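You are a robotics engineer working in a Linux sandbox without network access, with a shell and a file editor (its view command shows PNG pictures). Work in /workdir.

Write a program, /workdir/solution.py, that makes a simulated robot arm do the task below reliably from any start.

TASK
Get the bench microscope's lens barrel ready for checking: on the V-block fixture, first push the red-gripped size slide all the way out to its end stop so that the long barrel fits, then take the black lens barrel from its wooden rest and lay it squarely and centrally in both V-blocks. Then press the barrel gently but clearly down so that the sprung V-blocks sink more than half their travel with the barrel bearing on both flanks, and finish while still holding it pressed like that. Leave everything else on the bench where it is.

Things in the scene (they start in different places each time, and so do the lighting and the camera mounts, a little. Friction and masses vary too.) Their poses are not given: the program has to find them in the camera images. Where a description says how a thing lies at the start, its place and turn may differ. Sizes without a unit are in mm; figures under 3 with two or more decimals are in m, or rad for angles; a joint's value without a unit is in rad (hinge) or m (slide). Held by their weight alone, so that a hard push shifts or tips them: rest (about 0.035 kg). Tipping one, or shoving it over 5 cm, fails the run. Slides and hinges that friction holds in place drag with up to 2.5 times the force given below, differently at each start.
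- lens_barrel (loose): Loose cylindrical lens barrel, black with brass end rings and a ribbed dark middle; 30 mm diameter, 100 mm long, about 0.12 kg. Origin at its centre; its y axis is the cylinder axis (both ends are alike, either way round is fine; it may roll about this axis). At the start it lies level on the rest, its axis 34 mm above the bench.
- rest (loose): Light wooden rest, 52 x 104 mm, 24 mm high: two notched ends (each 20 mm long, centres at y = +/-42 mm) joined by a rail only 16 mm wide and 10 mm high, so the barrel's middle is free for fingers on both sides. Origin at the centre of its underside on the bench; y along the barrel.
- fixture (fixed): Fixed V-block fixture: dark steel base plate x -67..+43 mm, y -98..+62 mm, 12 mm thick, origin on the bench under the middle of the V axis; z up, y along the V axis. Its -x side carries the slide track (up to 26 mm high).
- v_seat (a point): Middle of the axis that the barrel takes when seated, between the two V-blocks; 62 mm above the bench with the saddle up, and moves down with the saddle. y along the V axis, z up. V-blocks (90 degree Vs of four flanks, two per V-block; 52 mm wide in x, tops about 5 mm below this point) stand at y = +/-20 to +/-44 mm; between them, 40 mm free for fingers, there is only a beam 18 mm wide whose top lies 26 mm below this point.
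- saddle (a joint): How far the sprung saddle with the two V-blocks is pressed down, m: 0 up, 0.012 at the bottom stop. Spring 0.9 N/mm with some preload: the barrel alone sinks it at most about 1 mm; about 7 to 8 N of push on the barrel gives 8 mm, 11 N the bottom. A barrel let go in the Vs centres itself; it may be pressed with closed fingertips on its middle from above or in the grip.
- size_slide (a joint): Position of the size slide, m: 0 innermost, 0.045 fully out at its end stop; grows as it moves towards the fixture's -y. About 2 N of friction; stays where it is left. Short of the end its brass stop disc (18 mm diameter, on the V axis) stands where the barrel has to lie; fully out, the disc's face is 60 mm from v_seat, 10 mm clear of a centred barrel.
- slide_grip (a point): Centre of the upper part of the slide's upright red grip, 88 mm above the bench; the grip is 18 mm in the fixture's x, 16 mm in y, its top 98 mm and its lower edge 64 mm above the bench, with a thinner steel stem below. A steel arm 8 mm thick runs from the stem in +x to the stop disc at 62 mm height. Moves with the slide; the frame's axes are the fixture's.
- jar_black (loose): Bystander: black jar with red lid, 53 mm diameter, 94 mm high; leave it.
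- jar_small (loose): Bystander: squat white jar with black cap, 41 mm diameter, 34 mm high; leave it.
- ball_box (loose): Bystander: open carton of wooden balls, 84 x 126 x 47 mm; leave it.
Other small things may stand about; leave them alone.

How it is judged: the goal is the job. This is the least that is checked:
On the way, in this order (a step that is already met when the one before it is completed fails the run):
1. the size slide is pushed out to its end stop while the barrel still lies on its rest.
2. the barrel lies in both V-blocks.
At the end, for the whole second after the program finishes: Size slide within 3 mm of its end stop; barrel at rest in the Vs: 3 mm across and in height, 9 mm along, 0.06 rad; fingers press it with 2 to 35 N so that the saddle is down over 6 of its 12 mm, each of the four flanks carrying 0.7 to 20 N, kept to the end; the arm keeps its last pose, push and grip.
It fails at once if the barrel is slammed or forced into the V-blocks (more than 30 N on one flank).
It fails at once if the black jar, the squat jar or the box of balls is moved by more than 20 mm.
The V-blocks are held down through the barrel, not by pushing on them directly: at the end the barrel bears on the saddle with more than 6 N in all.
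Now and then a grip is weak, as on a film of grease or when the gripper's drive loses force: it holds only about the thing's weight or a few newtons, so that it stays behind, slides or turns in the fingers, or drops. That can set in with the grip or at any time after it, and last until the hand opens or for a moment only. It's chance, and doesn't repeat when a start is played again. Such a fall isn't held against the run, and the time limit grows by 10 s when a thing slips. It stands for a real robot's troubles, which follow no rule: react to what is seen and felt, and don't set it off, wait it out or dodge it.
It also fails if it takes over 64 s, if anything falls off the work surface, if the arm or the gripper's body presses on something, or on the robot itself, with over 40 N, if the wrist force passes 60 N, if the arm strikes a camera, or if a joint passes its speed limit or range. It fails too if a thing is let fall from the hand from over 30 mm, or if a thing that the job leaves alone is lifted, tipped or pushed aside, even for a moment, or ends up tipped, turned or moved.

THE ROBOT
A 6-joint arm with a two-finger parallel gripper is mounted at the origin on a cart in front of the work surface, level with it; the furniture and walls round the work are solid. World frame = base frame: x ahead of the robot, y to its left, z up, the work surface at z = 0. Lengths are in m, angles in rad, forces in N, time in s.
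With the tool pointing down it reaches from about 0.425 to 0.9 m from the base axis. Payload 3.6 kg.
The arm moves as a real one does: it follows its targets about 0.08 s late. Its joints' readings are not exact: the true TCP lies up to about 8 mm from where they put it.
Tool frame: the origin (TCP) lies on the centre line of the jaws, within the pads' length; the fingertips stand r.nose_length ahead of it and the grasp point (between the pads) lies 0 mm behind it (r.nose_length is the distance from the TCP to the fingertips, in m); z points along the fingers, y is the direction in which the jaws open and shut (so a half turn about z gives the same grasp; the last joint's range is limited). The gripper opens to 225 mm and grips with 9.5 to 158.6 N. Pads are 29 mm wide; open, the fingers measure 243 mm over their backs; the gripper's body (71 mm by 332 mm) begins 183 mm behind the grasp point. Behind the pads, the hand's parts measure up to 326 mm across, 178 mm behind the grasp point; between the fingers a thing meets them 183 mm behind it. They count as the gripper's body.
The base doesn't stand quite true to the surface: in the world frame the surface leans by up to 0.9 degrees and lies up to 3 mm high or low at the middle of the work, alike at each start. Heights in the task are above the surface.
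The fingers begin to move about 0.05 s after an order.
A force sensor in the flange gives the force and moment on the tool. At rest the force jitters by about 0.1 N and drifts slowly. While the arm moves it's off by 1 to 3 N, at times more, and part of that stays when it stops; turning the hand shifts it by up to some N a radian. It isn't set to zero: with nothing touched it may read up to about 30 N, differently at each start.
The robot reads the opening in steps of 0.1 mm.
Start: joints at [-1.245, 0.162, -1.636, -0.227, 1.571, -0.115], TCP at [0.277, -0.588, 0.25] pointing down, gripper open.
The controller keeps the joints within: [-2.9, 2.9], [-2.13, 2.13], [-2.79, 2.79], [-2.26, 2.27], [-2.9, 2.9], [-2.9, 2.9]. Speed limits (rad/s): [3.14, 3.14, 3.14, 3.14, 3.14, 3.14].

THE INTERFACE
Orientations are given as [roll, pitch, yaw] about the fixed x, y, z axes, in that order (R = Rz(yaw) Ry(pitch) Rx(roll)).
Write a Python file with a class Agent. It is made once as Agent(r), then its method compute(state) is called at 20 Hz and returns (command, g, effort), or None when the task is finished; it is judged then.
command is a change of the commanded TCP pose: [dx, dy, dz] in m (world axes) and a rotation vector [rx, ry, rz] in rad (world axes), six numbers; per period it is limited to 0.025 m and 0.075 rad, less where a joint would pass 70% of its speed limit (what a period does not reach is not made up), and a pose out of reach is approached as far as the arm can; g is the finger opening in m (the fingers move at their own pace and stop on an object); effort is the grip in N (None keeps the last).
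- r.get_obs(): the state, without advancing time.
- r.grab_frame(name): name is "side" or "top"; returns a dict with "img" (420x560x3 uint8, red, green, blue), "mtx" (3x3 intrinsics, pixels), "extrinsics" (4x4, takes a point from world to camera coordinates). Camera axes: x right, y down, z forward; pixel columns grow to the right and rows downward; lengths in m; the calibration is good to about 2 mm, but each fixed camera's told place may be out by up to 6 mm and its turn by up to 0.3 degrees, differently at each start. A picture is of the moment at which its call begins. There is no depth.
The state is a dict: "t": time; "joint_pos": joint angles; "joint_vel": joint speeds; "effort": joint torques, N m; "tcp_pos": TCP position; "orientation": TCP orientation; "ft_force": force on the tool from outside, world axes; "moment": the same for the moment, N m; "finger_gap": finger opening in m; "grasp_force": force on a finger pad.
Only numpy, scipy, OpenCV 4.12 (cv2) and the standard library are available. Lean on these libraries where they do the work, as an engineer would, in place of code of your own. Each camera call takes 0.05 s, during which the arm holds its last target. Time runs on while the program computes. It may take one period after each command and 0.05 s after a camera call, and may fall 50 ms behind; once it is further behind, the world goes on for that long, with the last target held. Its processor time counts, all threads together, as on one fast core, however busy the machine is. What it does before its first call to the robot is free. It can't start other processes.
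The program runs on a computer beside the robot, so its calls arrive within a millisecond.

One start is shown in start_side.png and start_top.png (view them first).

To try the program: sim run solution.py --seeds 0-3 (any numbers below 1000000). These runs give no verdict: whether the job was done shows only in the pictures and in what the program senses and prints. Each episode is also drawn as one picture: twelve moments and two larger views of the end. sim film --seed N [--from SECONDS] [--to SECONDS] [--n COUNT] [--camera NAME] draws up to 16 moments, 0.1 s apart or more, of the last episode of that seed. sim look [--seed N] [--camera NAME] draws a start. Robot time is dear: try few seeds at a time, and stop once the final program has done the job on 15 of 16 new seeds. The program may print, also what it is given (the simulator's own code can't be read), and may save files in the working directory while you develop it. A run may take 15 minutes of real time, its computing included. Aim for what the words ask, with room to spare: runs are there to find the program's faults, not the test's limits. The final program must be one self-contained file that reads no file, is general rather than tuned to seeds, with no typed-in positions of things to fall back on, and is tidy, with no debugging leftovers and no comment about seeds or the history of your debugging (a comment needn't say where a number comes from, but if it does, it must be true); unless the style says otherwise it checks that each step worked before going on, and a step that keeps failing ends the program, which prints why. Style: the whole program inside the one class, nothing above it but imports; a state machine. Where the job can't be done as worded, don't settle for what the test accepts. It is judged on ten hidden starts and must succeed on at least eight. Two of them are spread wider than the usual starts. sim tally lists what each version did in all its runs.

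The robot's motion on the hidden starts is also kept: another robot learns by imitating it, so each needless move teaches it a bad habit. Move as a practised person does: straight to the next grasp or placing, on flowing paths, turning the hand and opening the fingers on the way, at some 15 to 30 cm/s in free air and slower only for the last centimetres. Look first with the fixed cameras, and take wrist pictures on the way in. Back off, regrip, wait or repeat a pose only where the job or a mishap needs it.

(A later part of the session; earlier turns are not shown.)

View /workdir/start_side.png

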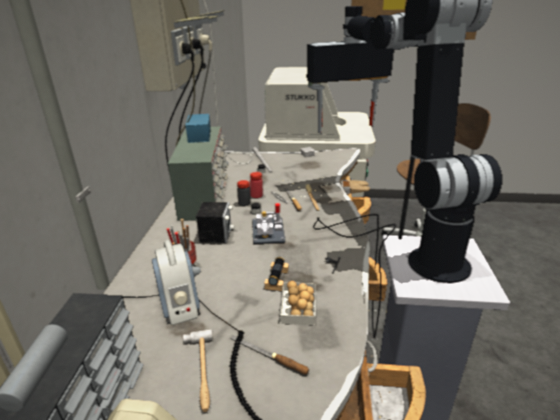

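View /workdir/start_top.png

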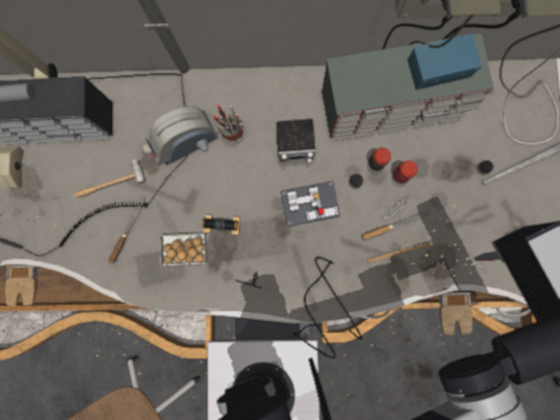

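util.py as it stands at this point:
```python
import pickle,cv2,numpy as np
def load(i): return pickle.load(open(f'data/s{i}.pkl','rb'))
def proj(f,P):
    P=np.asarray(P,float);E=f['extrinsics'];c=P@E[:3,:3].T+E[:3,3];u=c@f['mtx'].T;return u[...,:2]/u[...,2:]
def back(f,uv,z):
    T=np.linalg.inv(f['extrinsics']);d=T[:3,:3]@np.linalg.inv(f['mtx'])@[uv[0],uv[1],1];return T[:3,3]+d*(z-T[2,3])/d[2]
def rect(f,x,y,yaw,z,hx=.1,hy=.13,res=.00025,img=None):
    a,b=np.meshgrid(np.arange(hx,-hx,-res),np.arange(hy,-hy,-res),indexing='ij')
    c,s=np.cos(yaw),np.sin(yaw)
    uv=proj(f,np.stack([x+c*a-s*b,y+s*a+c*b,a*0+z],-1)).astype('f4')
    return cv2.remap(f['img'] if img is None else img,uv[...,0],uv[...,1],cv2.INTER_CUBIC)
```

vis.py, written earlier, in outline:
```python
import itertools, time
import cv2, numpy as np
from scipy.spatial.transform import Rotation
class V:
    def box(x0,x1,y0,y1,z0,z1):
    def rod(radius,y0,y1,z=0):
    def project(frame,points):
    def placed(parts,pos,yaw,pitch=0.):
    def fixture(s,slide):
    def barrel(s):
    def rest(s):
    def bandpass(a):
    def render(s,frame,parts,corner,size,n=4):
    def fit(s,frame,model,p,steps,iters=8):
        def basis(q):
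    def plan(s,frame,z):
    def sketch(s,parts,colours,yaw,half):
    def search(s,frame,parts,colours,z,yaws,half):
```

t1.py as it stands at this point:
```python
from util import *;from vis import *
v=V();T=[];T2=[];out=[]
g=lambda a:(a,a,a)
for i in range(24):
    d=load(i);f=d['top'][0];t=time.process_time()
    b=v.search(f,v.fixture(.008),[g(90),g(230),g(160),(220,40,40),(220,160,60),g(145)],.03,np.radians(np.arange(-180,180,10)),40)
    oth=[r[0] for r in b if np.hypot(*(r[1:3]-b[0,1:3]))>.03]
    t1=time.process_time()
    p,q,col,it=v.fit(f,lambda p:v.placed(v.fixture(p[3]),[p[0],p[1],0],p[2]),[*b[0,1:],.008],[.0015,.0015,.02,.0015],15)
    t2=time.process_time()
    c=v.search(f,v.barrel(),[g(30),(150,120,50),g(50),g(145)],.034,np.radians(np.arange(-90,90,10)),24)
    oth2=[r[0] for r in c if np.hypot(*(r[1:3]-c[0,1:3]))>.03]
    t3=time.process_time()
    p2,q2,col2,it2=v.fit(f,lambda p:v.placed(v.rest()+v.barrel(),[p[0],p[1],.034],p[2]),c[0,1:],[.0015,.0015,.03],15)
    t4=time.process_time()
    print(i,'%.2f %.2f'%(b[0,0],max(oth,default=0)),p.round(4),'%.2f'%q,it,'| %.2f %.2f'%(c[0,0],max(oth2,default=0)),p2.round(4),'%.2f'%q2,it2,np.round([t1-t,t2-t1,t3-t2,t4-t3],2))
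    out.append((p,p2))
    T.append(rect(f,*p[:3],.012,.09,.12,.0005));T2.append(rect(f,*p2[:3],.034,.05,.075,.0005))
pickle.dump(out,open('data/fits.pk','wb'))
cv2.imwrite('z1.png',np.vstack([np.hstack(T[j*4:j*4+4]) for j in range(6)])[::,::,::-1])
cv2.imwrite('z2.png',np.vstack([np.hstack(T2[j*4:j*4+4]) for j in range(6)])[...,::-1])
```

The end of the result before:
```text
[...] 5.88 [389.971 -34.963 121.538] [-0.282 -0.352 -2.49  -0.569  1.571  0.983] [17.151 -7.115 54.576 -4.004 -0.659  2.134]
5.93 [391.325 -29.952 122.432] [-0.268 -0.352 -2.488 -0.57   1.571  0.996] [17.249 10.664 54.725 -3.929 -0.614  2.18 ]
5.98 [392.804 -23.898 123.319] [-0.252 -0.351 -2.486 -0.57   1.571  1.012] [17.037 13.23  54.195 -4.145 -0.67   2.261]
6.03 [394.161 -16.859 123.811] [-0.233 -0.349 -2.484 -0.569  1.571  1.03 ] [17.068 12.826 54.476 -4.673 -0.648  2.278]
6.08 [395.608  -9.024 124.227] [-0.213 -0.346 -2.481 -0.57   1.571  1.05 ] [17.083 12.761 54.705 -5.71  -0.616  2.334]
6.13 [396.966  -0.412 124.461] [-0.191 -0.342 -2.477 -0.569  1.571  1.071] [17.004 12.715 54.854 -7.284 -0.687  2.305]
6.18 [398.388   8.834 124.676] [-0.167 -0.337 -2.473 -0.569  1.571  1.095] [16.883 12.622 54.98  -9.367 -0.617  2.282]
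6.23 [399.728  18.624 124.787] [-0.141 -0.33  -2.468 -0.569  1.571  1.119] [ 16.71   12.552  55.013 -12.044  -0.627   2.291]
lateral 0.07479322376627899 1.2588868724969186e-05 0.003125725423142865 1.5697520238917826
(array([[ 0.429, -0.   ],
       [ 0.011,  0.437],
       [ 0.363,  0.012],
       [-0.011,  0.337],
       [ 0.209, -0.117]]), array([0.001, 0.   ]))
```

```bash
cd /workdir; cat > vis.py <<'E'
import itertools, time
import cv2, numpy as np
from scipy.spatial.transform import Rotation
cv2.setNumThreads(1)
class V:
    G=dict(gx=-49.,gy=-24.,tx=-48.,tw=12.,t0=-92.,t1=-2.,tz=20.,dl=8.,vb=24.,vi=16.,
           tp=3.,lp=90.,f0=6.,f1=12.,fw=14.5,ring=5.,mid=14.,cheek=15.,blur=.8)
    MIX=np.array([[.2,.2,.2],[.8,0,-.8],[.7,-.7,0]],np.float32).T
    @staticmethod
    def box(x0,x1,y0,y1,z0,z1):
        return np.array(list(itertools.product((x0,x1),(y0,y1),(z0,z1))))/1000
    @staticmethod
    def prism(outline,y0,y1):
        return np.array([(x,y,z) for x,z in outline for y in (y0,y1)])/1000
    def rod(s,radius,y0,y1,z=0):
        a=np.linspace(0,2*np.pi,16,endpoint=False)
        return s.prism(zip(radius*np.cos(a),z+radius*np.sin(a)),y0,y1)
    @staticmethod
    def project(frame,points):
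        E=frame['extrinsics'];u=(points@E[:3,:3].T+E[:3,3])@frame['mtx'].T
        return u[...,:2]/u[...,2:]
    @staticmethod
    def placed(parts,pos,yaw,pitch=0.):
        R=Rotation.from_euler('xz',[pitch,yaw]).as_matrix()
        return [(l,m,v@R.T+pos) for l,m,v in parts]
    def fixture(s,slide):
        g=s.G;b=s.box;y=g['gy']-1000*slide;f=-15-1000*slide
        P=[(0,'edge',b(-67,43,-98,62,0,12)),(1,'plate',b(-67,43,-98,62,12,12)),
           (2,'wall',b(g['tx']-g['tw'],g['tx']+g['tw'],g['t0'],g['t1'],12,g['tz'])),
           (3,'steel',b(g['tx']-g['tw'],g['tx']+g['tw'],g['t0'],g['t1'],g['tz'],g['tz']))]
        for a,c in((-44,-20),(20,44)):
            P+=[(4,'wall',b(-26,26,a,c,g['vb'],45))]
            for k in(-1,1):
                P+=[(4,'wall',s.prism([(k*4,45),(k*26,45),(k*26,57),(k*16,57)],a,c)),(5,'flank',s.prism([(0,41),(k*16,57)],a,c)),(6,'steel',b(k*16,k*26,a,c,57,57))]
        P+=[(3,'steel',b(-9,9,-20,20,36,36)),(7,'steel',b(g['gx'],0,y-4,y+4,62,66)),(8,'brass',s.rod(9,f-g['dl'],f,62)),(8,'red',b(g['gx']-9,g['gx']+9,y-8,y+8,64,98)),(9,'redtop',b(g['gx']-9,g['gx']+9,y-8,y+8,98,98))]
        return P
    def barrel(s):
        g=s.G;r=50-g['ring'];m=g['mid']
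        cuts=[-50,-r,-m,m,r,50]
        P=[(2,n,s.rod(15,a,b)) for n,a,b in zip(('brass','black','ribs','black','brass'),cuts,cuts[1:])]
        return P+[(2,'lens',s.rod(13,y,y)) for y in(-50,50)]
    def rest(s):
        P=[]
        for a,c in((-52,-32),(32,52)):
            P+=[(0,'woodside',s.box(-26,26,a,c,-34,-10)),(1,'wood',s.box(-26,26,a,c,-10,-10))]
        return P
    def hand(s,gap):
        g=s.G;h=500*gap;P=[];tp=g['tp'];lp=g['lp'];w=g['fw']
        fm=g['f0']+(g['f1']-g['f0'])*(lp+11)/194
        for k in(-1,1):
            P+=[(0,'pad',s.box(k*h,k*(h+tp),-14.5,14.5,-11,lp)),
                (0,'finger',s.prism([(k*(h+tp),-11),(k*(h+g['f0']),-11),(k*(h+tp),lp),(k*(h+fm),lp)],-w,w)),
                (1,'finger',s.prism([(k*(h+tp),183),(k*(h+g['f1']),183),(k*(h+tp),lp),(k*(h+fm),lp)],-w,w))]
        return P+[(2,'body',s.box(-166,166,-35.5,35.5,183,300))]
    def bandpass(s,a):
        return (a-cv2.GaussianBlur(a,(0,0),2.5).reshape(a.shape)).reshape(-1,a.shape[2])
    def render(s,frame,parts,corner,size,n=4):
        label=np.zeros((size[1]*n,size[0]*n),np.uint8)
        ms=sorted({m for _,m,_ in parts});eye=np.linalg.inv(frame['extrinsics'])[:3,3]
        for _,m,v in sorted(parts,key=lambda p:(p[0],-np.linalg.norm(p[2].mean(0)-eye))):
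            uv=((s.project(frame,v)-corner+.5)*n-.5)*16
            cv2.fillConvexPoly(label,cv2.convexHull(np.rint(uv).astype(np.int32)),ms.index(m)+1,cv2.LINE_8,4)
        cover=np.dstack([cv2.resize(cv2.compare(label,m+1,cv2.CMP_EQ),tuple(size),interpolation=cv2.INTER_AREA) for m in range(len(ms))]).astype(np.float32)/255
        return cv2.GaussianBlur(cover,(0,0),s.G['blur']).reshape(cover.shape)
    def fit(s,frame,model,p,steps,iters=10,behind=None,region=None,dbg=False):
        p=np.array(p,float);steps=np.array(steps,float)
        uv=s.project(frame,np.vstack([v for *_,v in model(p)]) if region is None else region)
        corner=np.maximum(uv.min(0).astype(int)-7,0);end=np.minimum(uv.max(0).astype(int)+8,frame['img'].shape[1::-1]);size=end-corner
        crop=lambda a:(a[corner[1]:end[1],corner[0]:end[0]].astype(np.float32)**.75/3)@s.MIX
        img=crop(frame['img']);bg=0*img if behind is None else crop(behind)
        def terms(q):
            c=s.render(frame,model(q),corner,size)
            return s.bandpass(c),s.bandpass(img-bg*(1-c.sum(2,keepdims=True)))
        w=np.ones((size.prod(),1),np.float32)
        for it in range(iters):
            B,seen=terms(p)
            col=np.linalg.solve((B*w).T@B+1e-2*np.eye(B.shape[1]),(B*w).T@seen)
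            res=seen-B@col
            w=1/(1+(res**2).sum(1,keepdims=True)/.6**2)
            def pred(q):
                b,t=terms(q);return (b@col-t).ravel()
            J=np.stack([(pred(p+d)-pred(p-d))/2 for d in np.diag(steps)],1)
            Jw=J*np.repeat(w,3)[:,None]
            d=np.linalg.solve(Jw.T@J+1e-3*np.eye(len(p)),Jw.T@res.ravel())
            d=np.clip(1.3*d,-2,2);p+=d*steps
            if abs(d).max()<.08:break
        near=abs(B).max(1)>.05
        s.cost=np.log1p((res**2).sum(1)/.6**2).sum()
        s.dbg=[a.reshape(size[1],size[0],3) for a in (seen,B@col,res)]
        return p,1-(res[near]**2).sum()/(seen[near]**2).sum(),it
    def sight(s,frame,parts,p=(0,0),**k):
        A=frame['extrinsics'][:2,:3]
        return s.fit(frame,lambda q:[(l,m,v+q@A) for l,m,v in parts],p,[.0015,.0015],**k)
E
cat > t2.py <<'E'
from util import *;from vis import *
import sys
np.set_printoptions(suppress=True,linewidth=200,precision=1)
v=V()
H=[pickle.load(open(f'data/hov{i}.pkl','rb')) for i in range(6)]
last={}
def run(show=False):
  c=0;T=[]
  for i,d in enumerate(H):
    row=[];line=[]
    for k,P in enumerate(d['pics'][1:]):
        st=P['st'];yaw=st['orientation'][2]+np.pi/2
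        parts=v.placed(v.hand(st['finger_gap']),st['tcp_pos'],yaw)
        h=500*st['finger_gap']+12
        reg=v.placed([(0,0,v.box(-h,h,-15,15,-11,130))],st['tcp_pos'],yaw)[0][2]
        t=time.process_time()
        p,q,it=v.sight(P['side'],parts,last.get((i,k),(0,0)),behind=d['pics'][0]['side']['img'],region=reg,iters=15)
        last[i,k]=p
        c+=v.cost;line.append('%s %.2f %d %.2fs'%(p*1000,q,it,time.process_time()-t))
        a=np.hstack(v.dbg)@np.linalg.inv(v.MIX);b=np.zeros((80,150,3));a=a[:80,:150];b[:a.shape[0],:a.shape[1]]=a;row.append(b)
    if show:print(i,' | '.join(line))
    T.append(np.hstack(row))
  if show:cv2.imwrite('z1.png',cv2.resize(np.clip(128+np.vstack(T)*22,0,255)[...,::-1],None,fx=2.5,fy=2.5))
  return c
best=run(True);print(best)
for rnd in range(3):
  for k,h in dict(tp=.5,lp=3,f0=1,f1=1,fw=1,blur=.08).items():
    for sg in(1,-1):
      while 1:
        v.G[k]+=sg*h;c=run()
        if c<best-2:best=c
        else: v.G[k]-=sg*h;break
  print(best,v.G)
run(True)
E
OMP_NUM_THREADS=1 python3 t2.py
```

View /workdir/z1.png

```text
0 [-0.8 -8.7] 0.93 7 0.02s | [-1.5 -0.6] 0.86 4 0.01s | [-2.1 -4.3] 0.85 7 0.03s | [-3.2 -8.2] 0.90 9 0.04s | [-3.2 -7.2] 0.90 7 0.03s
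1 [-1.6  3.1] 0.60 9 0.02s | [-1.8  2.5] 0.49 8 0.02s | [-1.3 -1.2] 0.39 6 0.02s | [-3.7 -5.3] 0.34 14 0.06s | [-1.2 -3.7] 0.39 12 0.05s
2 [0.1 1.2] 0.93 2 0.01s | [0.3 1.4] 0.86 3 0.01s | [-0.9 -0.5] 0.83 3 0.01s | [-2.9 -1.8] 0.85 2 0.01s | [-2.9 -0.6] 0.81 3 0.02s
3 [ -0.8 -10.7] 0.86 8 0.02s | [-1.2 -9.6] 0.83 6 0.02s | [-2.4  0. ] 0.85 2 0.01s | [ -2.3 -11.6] 0.77 10 0.04s | [ -1.8 -13.5] 0.73 14 0.05s
4 [-2.9 -1.8] 0.89 1 0.01s | [-3.   0.5] 0.84 5 0.02s | [-3.3 -5.5] 0.85 6 0.02s | [-4.9 -5. ] 0.93 5 0.02s | [-5.3 -3.8] 0.92 7 0.03s
5 [-1.6 -7.4] 0.87 6 0.02s | [-1.6  2.5] 0.76 6 0.02s | [-1.9 -9.1] 0.85 14 0.05s | [-2.8 -7.8] 0.74 8 0.04s | [-2.9 -8.8] 0.72 10 0.04s
42031.29555542592
38933.26873090538 {'gx': -49.0, 'gy': -24.0, 'tx': -48.0, 'tw': 12.0, 't0': -92.0, 't1': -2.0, 'tz': 20.0, 'dl': 8.0, 'vb': 24.0, 'vi': 16.0, 'tp': 2.0, 'lp': 90.0, 'f0': 9.0, 'f1': 14.0, 'fw': 13.5, 'ring': 5.0, 'mid': 14.0, 'cheek': 15.0, 'blur': 0.8}
38606.52862843708 {'gx': -49.0, 'gy': -24.0, 'tx': -48.0, 'tw': 12.0, 't0': -92.0, 't1': -2.0, 'tz': 20.0, 'dl': 8.0, 'vb': 24.0, 'vi': 16.0, 'tp': 2.0, 'lp': 87.0, 'f0': 9.0, 'f1': 14.0, 'fw': 13.5, 'ring': 5.0, 'mid': 14.0, 'cheek': 15.0, 'blur': 0.8}
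38606.52862843708 {'gx': -49.0, 'gy': -24.0, 'tx': -48.0, 'tw': 12.0, 't0': -92.0, 't1': -2.0, 'tz': 20.0, 'dl': 8.0, 'vb': 24.0, 'vi': 16.0, 'tp': 2.0, 'lp': 87.0, 'f0': 9.0, 'f1': 14.0, 'fw': 13.5, 'ring': 5.0, 'mid': 14.0, 'cheek': 15.0, 'blur': 0.8}
0 [-0.5 -9.7] 0.94 0 0.00s | [-1.  -1.5] 0.84 0 0.00s | [ -1.3 -11.4] 0.90 0 0.00s | [-3.  -8.8] 0.90 0 0.00s | [-2.9 -8.6] 0.90 0 0.00s
1 [-1.9  3. ] 0.63 0 0.00s | [-1.6  2.7] 0.49 0 0.00s | [ 0.5 -1.5] 0.50 0 0.00s | [-11.1  -3.7] 0.82 0 0.00s | [-1.  -3.7] 0.42 0 0.00s
2 [-0.3 -0.3] 0.94 0 0.00s | [-0.  11.4] 0.80 0 0.00s | [-1.2 -2.2] 0.87 0 0.00s | [-3.1 -3. ] 0.89 0 0.00s | [-3.3 -3. ] 0.82 0 0.00s
3 [ -0.5 -12.9] 0.88 0 0.00s | [ -1.  -11.9] 0.87 0 0.00s | [-2.1 -0.4] 0.86 0 0.00s | [ -2.2 -14.7] 0.80 0 0.00s | [ -1.7 -14.7] 0.78 0 0.00s
4 [-3.1 -4.8] 0.91 0 0.00s | [-3.1 -4.1] 0.85 0 0.00s | [-3.9 -6.6] 0.88 0 0.00s | [-5.  -6.6] 0.93 0 0.00s | [-5.3 -7.2] 0.93 0 0.00s
5 [-1.8 -8.8] 0.88 0 0.00s | [-1.9  3.6] 0.72 0 0.00s | [ -2.3 -12.3] 0.88 0 0.00s | [-3.2 -9.7] 0.76 0 0.00s | [ -3.  -12.6] 0.74 0 0.00s
[ WARN:0@1.143] global loadsave.cpp:1063 imwrite_ Unsupported depth image for selected encoder is fallbacked to CV_8U.
```

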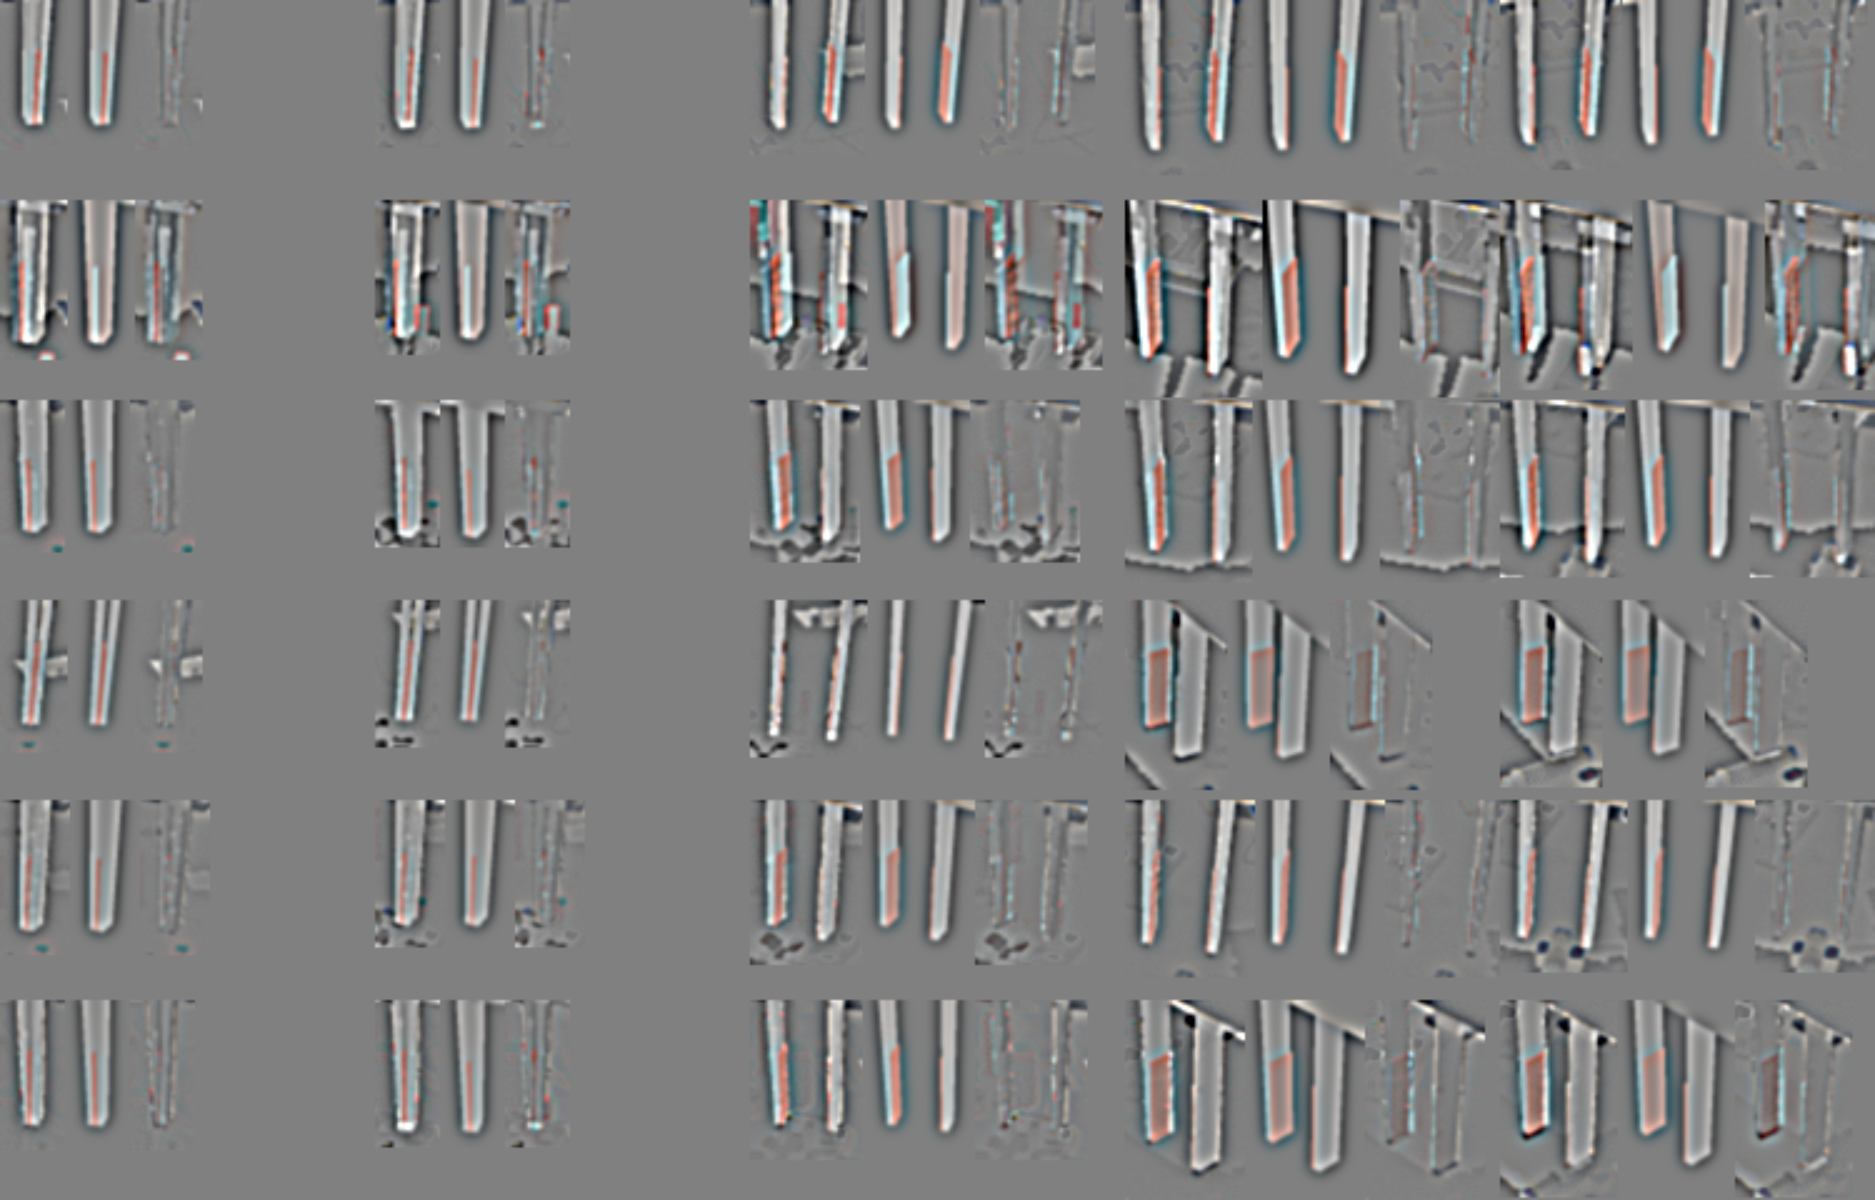

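```bash
cd /workdir; python3 - <<'E'
s=open('vis.py').read()
a=s.index("    def fit(");
s=s[:a]+'''    SC=1.0
    def fit(s,frame,model,p,steps,iters=10,behind=None,region=None,sweep=0):
        p=np.array(p,float);moves=np.diag(steps)
        uv=s.project(frame,np.vstack([v for *_,v in model(p)]) if region is None else region)
        corner=np.maximum(uv.min(0).astype(int)-8,0);end=np.minimum(uv.max(0).astype(int)+9,frame['img'].shape[1::-1]);size=end-corner
        crop=lambda a:(a[corner[1]:end[1],corner[0]:end[0]].astype(np.float32)**.75/3)@s.MIX
        img=crop(frame['img']);bg=0*img if behind is None else crop(behind)
        def misfit(q,w=1.):
            c=s.render(frame,model(q),corner,size)
            B,seen=s.bandpass(c),s.bandpass(img-bg*(1-c.sum(2,keepdims=True)))
            col=np.linalg.solve((B*w).T@B+1e-2*np.eye(B.shape[1]),(B*w).T@seen)
            s._=seen,B@col,B
            return seen-B@col
        cost=lambda q:np.log1p((misfit(q)**2).sum(1)/s.SC**2).sum()
        if sweep:
            for m in moves: p=min((p+2*k*m for k in range(-sweep,sweep+1)),key=cost)
        w=1.
        for it in range(iters):
            res=misfit(p,w);seen,pred,B=s._
            w=1/(1+(res**2).sum(1,keepdims=True)/s.SC**2)
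            J=np.stack([(misfit(p-d,w)-misfit(p+d,w)).ravel()/2 for d in moves],1)
            Jw=J*np.repeat(w,3)[:,None]
            d=np.linalg.solve(Jw.T@J+1e-3*np.eye(len(p)),Jw.T@res.ravel())
            d=np.clip(1.3*d,-2,2);p+=d@moves
            if abs(d).max()<.08:break
        near=abs(B).max(1)>.05
        s.cost=np.log1p((res**2).sum(1)/s.SC**2).sum()
        s.dbg=[a.reshape(size[1],size[0],3) for a in (seen,pred,res)]
        return p,1-(res[near]**2).sum()/(seen[near]**2).sum(),it
    def sight(s,frame,parts,p=(0,0),**k):
        A=frame['extrinsics'][:2,:3]
        return s.fit(frame,lambda q:[(l,m,v+q@A) for l,m,v in parts],p,[.0015,.0015],**k)
'''
s=s.replace("tp=3.,lp=90.,f0=6.,f1=12.,fw=14.5","tp=2.5,lp=88.,f0=9.,f1=14.,fw=14.5")
open('vis.py','w').write(s)
t=open('t2.py').read().replace("last.get((i,k),(0,0)),","(0,0) if show else last[i,k],sweep=7*show,").replace("blur=.08","").replace("range(3)","range(2)")
open('t2.py','w').write(t)
E
OMP_NUM_THREADS=1 python3 t2.py 2>&1 | grep -v WARN
cat > t3.py <<'E'
from util import *;from vis import *
np.set_printoptions(suppress=True,linewidth=200,precision=1)
v=V();F=pickle.load(open('data/fits.pk','rb'));D=[load(i) for i in range(24)]
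S={}
def pad(a,h,w):
    a=np.hstack(a)@np.linalg.inv(v.MIX);b=np.zeros((h,w,3));a=a[:h,:w];b[:a.shape[0],:a.shape[1]]=a;return b
def run(show=False,which='fb',N=24):
  c=0;T=[]
  for i in range(N):
    top,side=D[i]['top'][0],D[i]['side'][0];p,b=F[i];row=[]
    if len(b)==3:b=np.r_[b,0]
    if 'f' in which:
      p,q,it=v.fit(top,lambda p:v.placed(v.fixture(p[3]),[p[0],p[1],0],p[2]),p,[.0015,.0015,.02,.0015]);c+=v.cost;row.append(pad(v.dbg,66,230))
      sf,qs,it2=v.sight(side,v.placed(v.fixture(p[3]),[p[0],p[1],0],p[2]),(0,0) if show else S[i,0],sweep=7*show);c+=v.cost;S[i,0]=sf;row.append(pad(v.dbg,66,180))
    if 'b' in which:
      mod=lambda p:v.placed(v.placed(v.rest(),[0,p[3],0],0)+v.barrel(),[p[0],p[1],.034],p[2])
      b,q2,it3=v.fit(top,mod,b,[.0015,.0015,.03,.0015]);c+=v.cost;row.append(pad(v.dbg,66,170))
      sb,qs2,it4=v.sight(side,mod(b),(0,0) if show else S[i,1],sweep=7*show);c+=v.cost;S[i,1]=sb;row.append(pad(v.dbg,66,160))
    if show:print(i,(p-F[i][0])*1000,'%.2f %d'%(q,it),(b[:3]-F[i][1][:3])*1000,'%.1f %.2f %d'%(b[3]*1000,q2,it3),'side',sf*1000,'%.2f'%qs,sb*1000,'%.2f'%qs2,(sb-sf)*1000)
    F[i]=(p,b);T.append(np.hstack(row))
  if show:cv2.imwrite('z2.png',cv2.resize(np.clip(128+np.vstack(T[:10])*22,0,255).astype('u1')[...,::-1],None,fx=2.5,fy=2.5))
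  return c
run(True)
for wh,ks in (('f',dict(gx=.5,gy=.5,tx=.5,tw=.5,t0=1,t1=1,tz=2,dl=1,vb=2)),('b',dict(ring=1,mid=1))):
 best=run(0,wh,12)
 for rnd in range(2):
  for k,h in ks.items():
    for sg in(1,-1):
      while 1:
        v.G[k]+=sg*h;c=run(0,wh,12)
        if c<best-2:best=c
        else: v.G[k]-=sg*h;break
  print(best,v.G)
run(True)
pickle.dump(F,open('data/fits2.pk','wb'))
E
time OMP_NUM_THREADS=1 python3 t3.py
```

View /workdir/z2.png

```text
0 [ -0.5 -10.4] 0.95 3 0.03s | [ -0.7 -10.7] 0.91 2 0.02s | [ -1.4 -10.6] 0.90 2 0.03s | [-3.  -9.3] 0.91 1 0.04s | [-3.1 -9.5] 0.90 3 0.04s
1 [-9.1  1.1] 0.82 3 0.03s | [-9.5 -0.2] 0.78 1 0.02s | [-10.5  -2.3] 0.76 4 0.04s | [-11.   -3.5] 0.81 3 0.05s | [-11.4  -3. ] 0.79 2 0.04s
2 [-0.1 -0.1] 0.94 0 0.02s | [0.1 0.5] 0.85 2 0.02s | [-1.  -1.9] 0.85 2 0.03s | [-2.9 -2.8] 0.86 1 0.03s | [-3.  -3.1] 0.80 0 0.03s
3 [ -0.5 -12.7] 0.89 2 0.03s | [ -1.  -11.8] 0.87 8 0.04s | [-1.8 -4.3] 0.85 8 0.06s | [ -2.  -14.3] 0.79 2 0.04s | [ -1.4 -14.3] 0.76 4 0.04s
4 [-3.  -4.7] 0.90 3 0.03s | [-3.2 -3.7] 0.86 2 0.03s | [-3.7 -6.6] 0.86 1 0.03s | [-4.8 -7.2] 0.93 2 0.04s | [-5.1 -7.5] 0.92 2 0.04s
5 [-1.7 -9.3] 0.88 3 0.03s | [-2.  -9.2] 0.81 2 0.03s | [ -2.1 -11.7] 0.87 2 0.03s | [-3.1 -9.9] 0.74 2 0.04s | [ -2.8 -12.5] 0.73 2 0.04s
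19903.04050154424
19867.253266410917 {'gx': -49.0, 'gy': -24.0, 'tx': -48.0, 'tw': 12.0, 't0': -92.0, 't1': -2.0, 'tz': 20.0, 'dl': 8.0, 'vb': 24.0, 'vi': 16.0, 'tp': 2.0, 'lp': 88.0, 'f0': 9.0, 'f1': 14.0, 'fw': 14.5, 'ring': 5.0, 'mid': 14.0, 'cheek': 15.0, 'blur': 0.8}
19867.253266410917 {'gx': -49.0, 'gy': -24.0, 'tx': -48.0, 'tw': 12.0, 't0': -92.0, 't1': -2.0, 'tz': 20.0, 'dl': 8.0, 'vb': 24.0, 'vi': 16.0, 'tp': 2.0, 'lp': 88.0, 'f0': 9.0, 'f1': 14.0, 'fw': 14.5, 'ring': 5.0, 'mid': 14.0, 'cheek': 15.0, 'blur': 0.8}
0 [ -0.6 -10.2] 0.94 4 0.03s | [ -0.7 -11.1] 0.91 3 0.02s | [ -1.2 -10.8] 0.90 3 0.04s | [-3. -9.] 0.90 0 0.03s | [-2.9 -9.5] 0.90 2 0.04s
1 [-9.3  0.7] 0.81 14 0.06s | [-9.3 -0.1] 0.77 1 0.02s | [-10.7  -2.6] 0.77 4 0.04s | [-10.9  -3.8] 0.81 4 0.05s | [-11.5  -3.3] 0.79 2 0.04s
2 [-0.  0.] 0.94 0 0.02s | [0.2 8.9] 0.79 3 0.02s | [-1.1 -2.1] 0.86 2 0.03s | [-3.1 -3. ] 0.86 0 0.03s | [-3.2 -3. ] 0.81 1 0.03s
3 [ -0.5 -12.6] 0.88 3 0.03s | [ -1.  -11.7] 0.87 9 0.04s | [-1.8 -4. ] 0.84 8 0.06s | [ -2.1 -14.4] 0.79 2 0.04s | [ -1.5 -14.4] 0.77 3 0.04s
4 [-3.  -4.9] 0.90 3 0.03s | [-3.1 -4.7] 0.87 4 0.03s | [-4.  -6.7] 0.86 3 0.04s | [-5.  -7.2] 0.92 2 0.04s | [-5.2 -7.6] 0.91 3 0.04s
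5 [-1.7 -9.5] 0.88 3 0.03s | [-2.  -9.4] 0.80 3 0.03s | [ -2.3 -12. ] 0.87 1 0.03s | [ -3.  -11.9] 0.74 0 0.03s | [ -2.9 -12.6] 0.73 2 0.04s
0 [-0.1  0.4  0.9 -0. ] 0.78 2 [ 1.5 -2.9  3.8] 3.0 0.80 2 side [-2.5 -6.9] 0.53 [-2.9 -6.2] 0.67 [-0.5  0.7]
1 [-0.2  0.2  3.4  0.2] 0.86 1 [-0.3 -0.6  2. ] -3.1 0.82 2 side [4.4 6.8] 0.57 [6.2 7.9] 0.78 [1.8 1.1]
2 [-0.4 -0.5  3.2 -0.5] 0.76 1 [-0.6 -1.7 -9.2] -1.4 0.76 2 side [-3.8  5.2] 0.49 [-1.   6.2] 0.74 [2.8 1. ]
3 [ 0.1 -0.2 -1.2 -0.2] 0.81 1 [-2.8 -2.1  8.7] 2.4 0.82 6 side [ 0.7 -2.7] 0.61 [-0.8 -0.8] 0.72 [-1.5  2. ]
4 [-0.2  0.2  2.   0.3] 0.85 1 [ 0.7  1.1 -5.6] -4.6 0.80 6 side [-2.9 -0.8] 0.47 [0.2 0.4] 0.64 [3.  1.3]
5 [-0.2 -0.   3.8 -0.2] 0.87 1 [-0.1 -2.  -4.9] 0.0 0.80 2 side [-7.8  0.9] 0.55 [-5.3  1. ] 0.78 [2.5 0.1]
6 [ 0.1  0.3  2.6 -0.3] 0.82 2 [ 0.4 -1.1  6.4] 3.1 0.85 2 side [1.4 1. ] 0.61 [-1.8  3.7] 0.78 [-3.2  2.7]
7 [-0.3 -0.3  1.2 -0.6] 0.88 1 [ 0.9 -0.8 11.6] 0.4 0.86 2 side [-0.3  0.1] 0.51 [-1.3  2.2] 0.66 [-0.9  2.1]
8 [-0.1  0.1  3.8 -0.3] 0.88 1 [0.6 0.7 8.7] 0.5 0.85 2 side [ 2.2 -8.5] 0.62 [ 1.8 -5.4] 0.72 [-0.3  3.1]
9 [-0.   0.2  3.6  0.2] 0.83 1 [ 0.5 -0.7  2. ] 0.7 0.83 1 side [2.4 8.2] 0.55 [-10.5  -5. ] 0.22 [-12.9 -13.2]
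10 [ 0.  -0.1  2.4  0.2] 0.86 1 [-0.5  0.2  5.7] -2.8 0.86 3 side [-1.3  3.4] 0.61 [-1.3  5.8] 0.77 [0.1 2.4]
11 [0.2 0.3 3.7 0.1] 0.81 1 [-0.4 -1.  13.9] -0.5 0.83 2 side [-18.8  -6.1] 0.48 [-16.8  -3.1] 0.72 [1.9 3. ]
12 [-0.2 -0.4  4.1  0.1] 0.87 1 [0.4 1.1 9.6] -3.3 0.83 3 side [-1.3 -2.8] 0.52 [ 0.3 -0.9] 0.66 [1.6 2. ]
13 [ 0.1  0.1  1.6 -0.2] 0.84 1 [0.2 0.  4.2] -3.7 0.88 3 side [ 6.9 -3.3] 0.57 [ 7.9 -2.7] 0.73 [1.  0.7]
14 [ 0.1 -0.   4.1  0.2] 0.85 1 [ 0.2 -0.7 -3.9] 0.1 0.80 6 side [-7.  -4.6] 0.55 [-6.2 -2.8] 0.74 [0.8 1.8]
15 [-0.1 -0.2  5.5  0. ] 0.88 1 [0.3 0.5 0.4] -3.9 0.84 2 side [2.7 1. ] 0.55 [2.6 2. ] 0.74 [-0.1  1. ]
16 [-0.1 -0.1  5.2  2.6] 0.86 2 [-0.1  1.5  1.7] 3.4 0.83 3 side [ 0.9 -0.3] 0.53 [1.2 2.6] 0.72 [0.2 2.9]
17 [-0.   0.2  3.6 -0. ] 0.82 1 [-0.   3.8  5.1] 3.5 0.87 4 side [-2.8 -8.7] 0.58 [-1.7 -6. ] 0.74 [1.1 2.7]
18 [ 0.2  0.2  0.4 -0.1] 0.83 1 [ 0.7 -0.2  1.8] -1.3 0.81 3 side [-6.1 -2.4] 0.55 [-7.1  0.4] 0.81 [-1.   2.8]
19 [-0.1 -0.2  1.6  0.3] 0.87 1 [-0.4  1.   0.6] -2.8 0.87 1 side [-3.4 -3.8] 0.53 [-3.5 -2.5] 0.78 [-0.1  1.2]
20 [ 0.2 -0.1 -1.3 -0.9] 0.72 2 [ 0.3 -0.7 -3.4] 0.4 0.77 1 side [-8.1 -3.6] 0.51 [-8.  -0.6] 0.67 [0.1 3. ]
21 [-0.1 -0.1  3.1  0.2] 0.82 1 [ 0.6 -0.   2.5] -1.7 0.87 3 side [12.3  0.3] 0.53 [12.1 -1. ] 0.64 [-0.1 -1.3]
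22 [-0.   0.3  2.  -0.1] 0.87 1 [ 0.3 -2.9  2.7] -0.4 0.82 3 side [0.3 0.7] 0.62 [1.  0.6] 0.77 [ 0.8 -0.1]
23 [-0.3 -0.1  0.5 -0.1] 0.82 1 [-0.6 -1.4 11.2] 0.5 0.82 2 side [-1.6  1.7] 0.51 [1.5 3.4] 0.71 [3.2 1.7]
17761.158779722442 {'gx': -49.0, 'gy': -22.5, 'tx': -48.5, 'tw': 11.5, 't0': -92.0, 't1': -1.0, 'tz': 20.0, 'dl': 8.0, 'vb': 28.0, 'vi': 16.0, 'tp': 2.5, 'lp': 88.0, 'f0': 9.0, 'f1': 14.0, 'fw': 14.5, 'ring': 5.0, 'mid': 14.0, 'cheek': 15.0, 'blur': 0.8}
17761.158779722442 {'gx': -49.0, 'gy': -22.5, 'tx': -48.5, 'tw': 11.5, 't0': -92.0, 't1': -1.0, 'tz': 20.0, 'dl': 8.0, 'vb': 28.0, 'vi': 16.0, 'tp': 2.5, 'lp': 88.0, 'f0': 9.0, 'f1': 14.0, 'fw': 14.5, 'ring': 5.0, 'mid': 14.0, 'cheek': 15.0, 'blur': 0.8}
9141.808677700905 {'gx': -49.0, 'gy': -22.5, 'tx': -48.5, 'tw': 11.5, 't0': -92.0, 't1': -1.0, 'tz': 20.0, 'dl': 8.0, 'vb': 28.0, 'vi': 16.0, 'tp': 2.5, 'lp': 88.0, 'f0': 9.0, 'f1': 14.0, 'fw': 14.5, 'ring': 7.0, 'mid': 15.0, 'cheek': 15.0, 'blur': 0.8}
9141.808677700905 {'gx': -49.0, 'gy': -22.5, 'tx': -48.5, 'tw': 11.5, 't0': -92.0, 't1': -1.0, 'tz': 20.0, 'dl': 8.0, 'vb': 28.0, 'vi': 16.0, 'tp': 2.5, 'lp': 88.0, 'f0': 9.0, 'f1': 14.0, 'fw': 14.5, 'ring': 7.0, 'mid': 15.0, 'cheek': 15.0, 'blur': 0.8}
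0 [ 0.   0.  -0.6  0.1] 0.79 0 [-0.   0.1  0.3] 3.2 0.82 5 side [-2.5 -6.8] 0.54 [-3.  -6.2] 0.69 [-0.5  0.6]
1 [-0.  -0.   0.1 -0. ] 0.87 0 [0.  0.  0.7] -3.1 0.83 0 side [4.2 7.1] 0.59 [6.2 8. ] 0.80 [2.  0.9]
2 [-0.  -0.  -0.4 -0. ] 0.77 0 [0. 0. 0.] -1.3 0.77 0 side [-3.8  5.9] 0.52 [-1.1  6.6] 0.76 [2.6 0.6]
3 [0.  0.  0.1 0. ] 0.83 0 [-0.   0.1 -1.2] 2.7 0.82 9 side [ 0.6 -2.7] 0.62 [-1.2 -0.7] 0.73 [-1.8  2. ]
4 [ 0.   0.   0.2 -0. ] 0.86 0 [-0.   0.  -0.5] -4.6 0.82 6 side [-2.7 -0.8] 0.48 [0.  0.4] 0.66 [2.7 1.3]
5 [0.  0.1 0.3 0. ] 0.88 0 [0.  0.  0.9] -0.0 0.82 0 side [-7.7  0.9] 0.57 [-5.3  1. ] 0.78 [2.4 0.1]
6 [ 0.  0. -0.  0.] 0.84 0 [ 0.  -0.1  0.1] 3.4 0.86 0 side [1.6 1.2] 0.62 [-1.7  3.8] 0.80 [-3.3  2.6]
7 [ 0.   0.   0.2 -0. ] 0.88 0 [ 0.  -0.1  0. ] 0.4 0.86 0 side [-0.3  0.1] 0.52 [-1.2  2.2] 0.68 [-0.8  2.1]
8 [ 0.   0.   0.1 -0. ] 0.89 0 [ 0.   0.  -1.7] 0.3 0.85 3 side [ 2.2 -8.3] 0.63 [ 1.8 -5.4] 0.73 [-0.3  2.9]
9 [-0.  -0.   0.5 -0. ] 0.85 0 [ 0.1 -0.1  0.9] 0.8 0.85 0 side [2.5 8.2] 0.56 [-10.1  -5. ] 0.23 [-12.7 -13.3]
10 [ 0.  -0.  -0.5 -0.1] 0.86 0 [-0.   0.   1.3] -3.3 0.88 0 side [-1.2  3.7] 0.63 [-1.3  5.7] 0.78 [-0.1  2. ]
11 [ 0.   0.  -0.4  0. ] 0.82 0 [-0. -0.  1.] -0.6 0.84 0 side [-19.1  -4.5] 0.47 [-16.9  -3.1] 0.73 [2.2 1.4]
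12 [0.1 0.  3.2 0.8] 0.87 1 [-0.1 -0.1  2.4] -3.3 0.84 5 side [-1.3 -2.8] 0.53 [ 0.1 -0.7] 0.68 [1.4 2. ]
13 [ 0.1 -0.1  5.3  0.8] 0.85 2 [0.1 0.1 0.2] -3.8 0.88 4 side [ 7.1 -3.2] 0.59 [ 7.8 -2.6] 0.75 [0.7 0.6]
14 [0.1 0.  4.3 0.7] 0.86 2 [-0.   0.2  1.3] 0.1 0.81 9 side [-6.8 -4.4] 0.56 [-6.2 -2.8] 0.76 [0.6 1.6]
15 [ 0.1 -0.1  2.6  1.1] 0.87 2 [ 0.  -0.3 -0.1] -3.6 0.85 1 side [2.8 1. ] 0.56 [2.6 2.2] 0.75 [-0.2  1.2]
16 [0.1 0.1 3.7 1.1] 0.86 2 [ 0.1  0.2 -0.2] 3.1 0.86 2 side [ 1.2 -0.2] 0.54 [1.2 2.7] 0.74 [0.  2.9]
17 [ 0.  -0.   5.   0.8] 0.84 2 [ 0.  -0.2 -0.1] 3.7 0.88 1 side [-2.7 -8.6] 0.60 [-1.7 -6. ] 0.76 [1.  2.6]
18 [-0.  0.  6.  1.] 0.84 2 [-0.1  0.4  1.5] -1.7 0.82 6 side [-6.  -2.4] 0.57 [-7.2  0.4] 0.82 [-1.2  2.7]
19 [0.1 0.  5.8 0.8] 0.87 1 [-0.   0.   0.6] -2.8 0.88 0 side [-3.3 -3.7] 0.55 [-3.5 -2.4] 0.80 [-0.2  1.2]
20 [0.  0.  4.6 0.9] 0.74 1 [-0.2  0.1  3.6] 0.4 0.77 1 side [-8.2 -2.6] 0.50 [-8.2 -0.6] 0.68 [0. 2.]
21 [ 0.  -0.   3.3  1.1] 0.83 2 [-0.   0.1 -1. ] -1.7 0.87 0 side [12.2  0.4] 0.53 [12.1 -1. ] 0.66 [-0.1 -1.3]
22 [ 0.  -0.1  4.   0.8] 0.88 2 [-0.   0.3  0.8] -0.6 0.83 1 side [0.2 0.7] 0.63 [1.  0.5] 0.78 [ 0.7 -0.2]
23 [ 0.1 -0.   3.4  1. ] 0.82 2 [ 0.  -0.1  0.5] 0.6 0.83 0 side [-1.6  2.9] 0.49 [1.6 3.6] 0.73 [3.2 0.6]

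real	0m46.030s
user	0m45.871s
sys	0m0.123s
```

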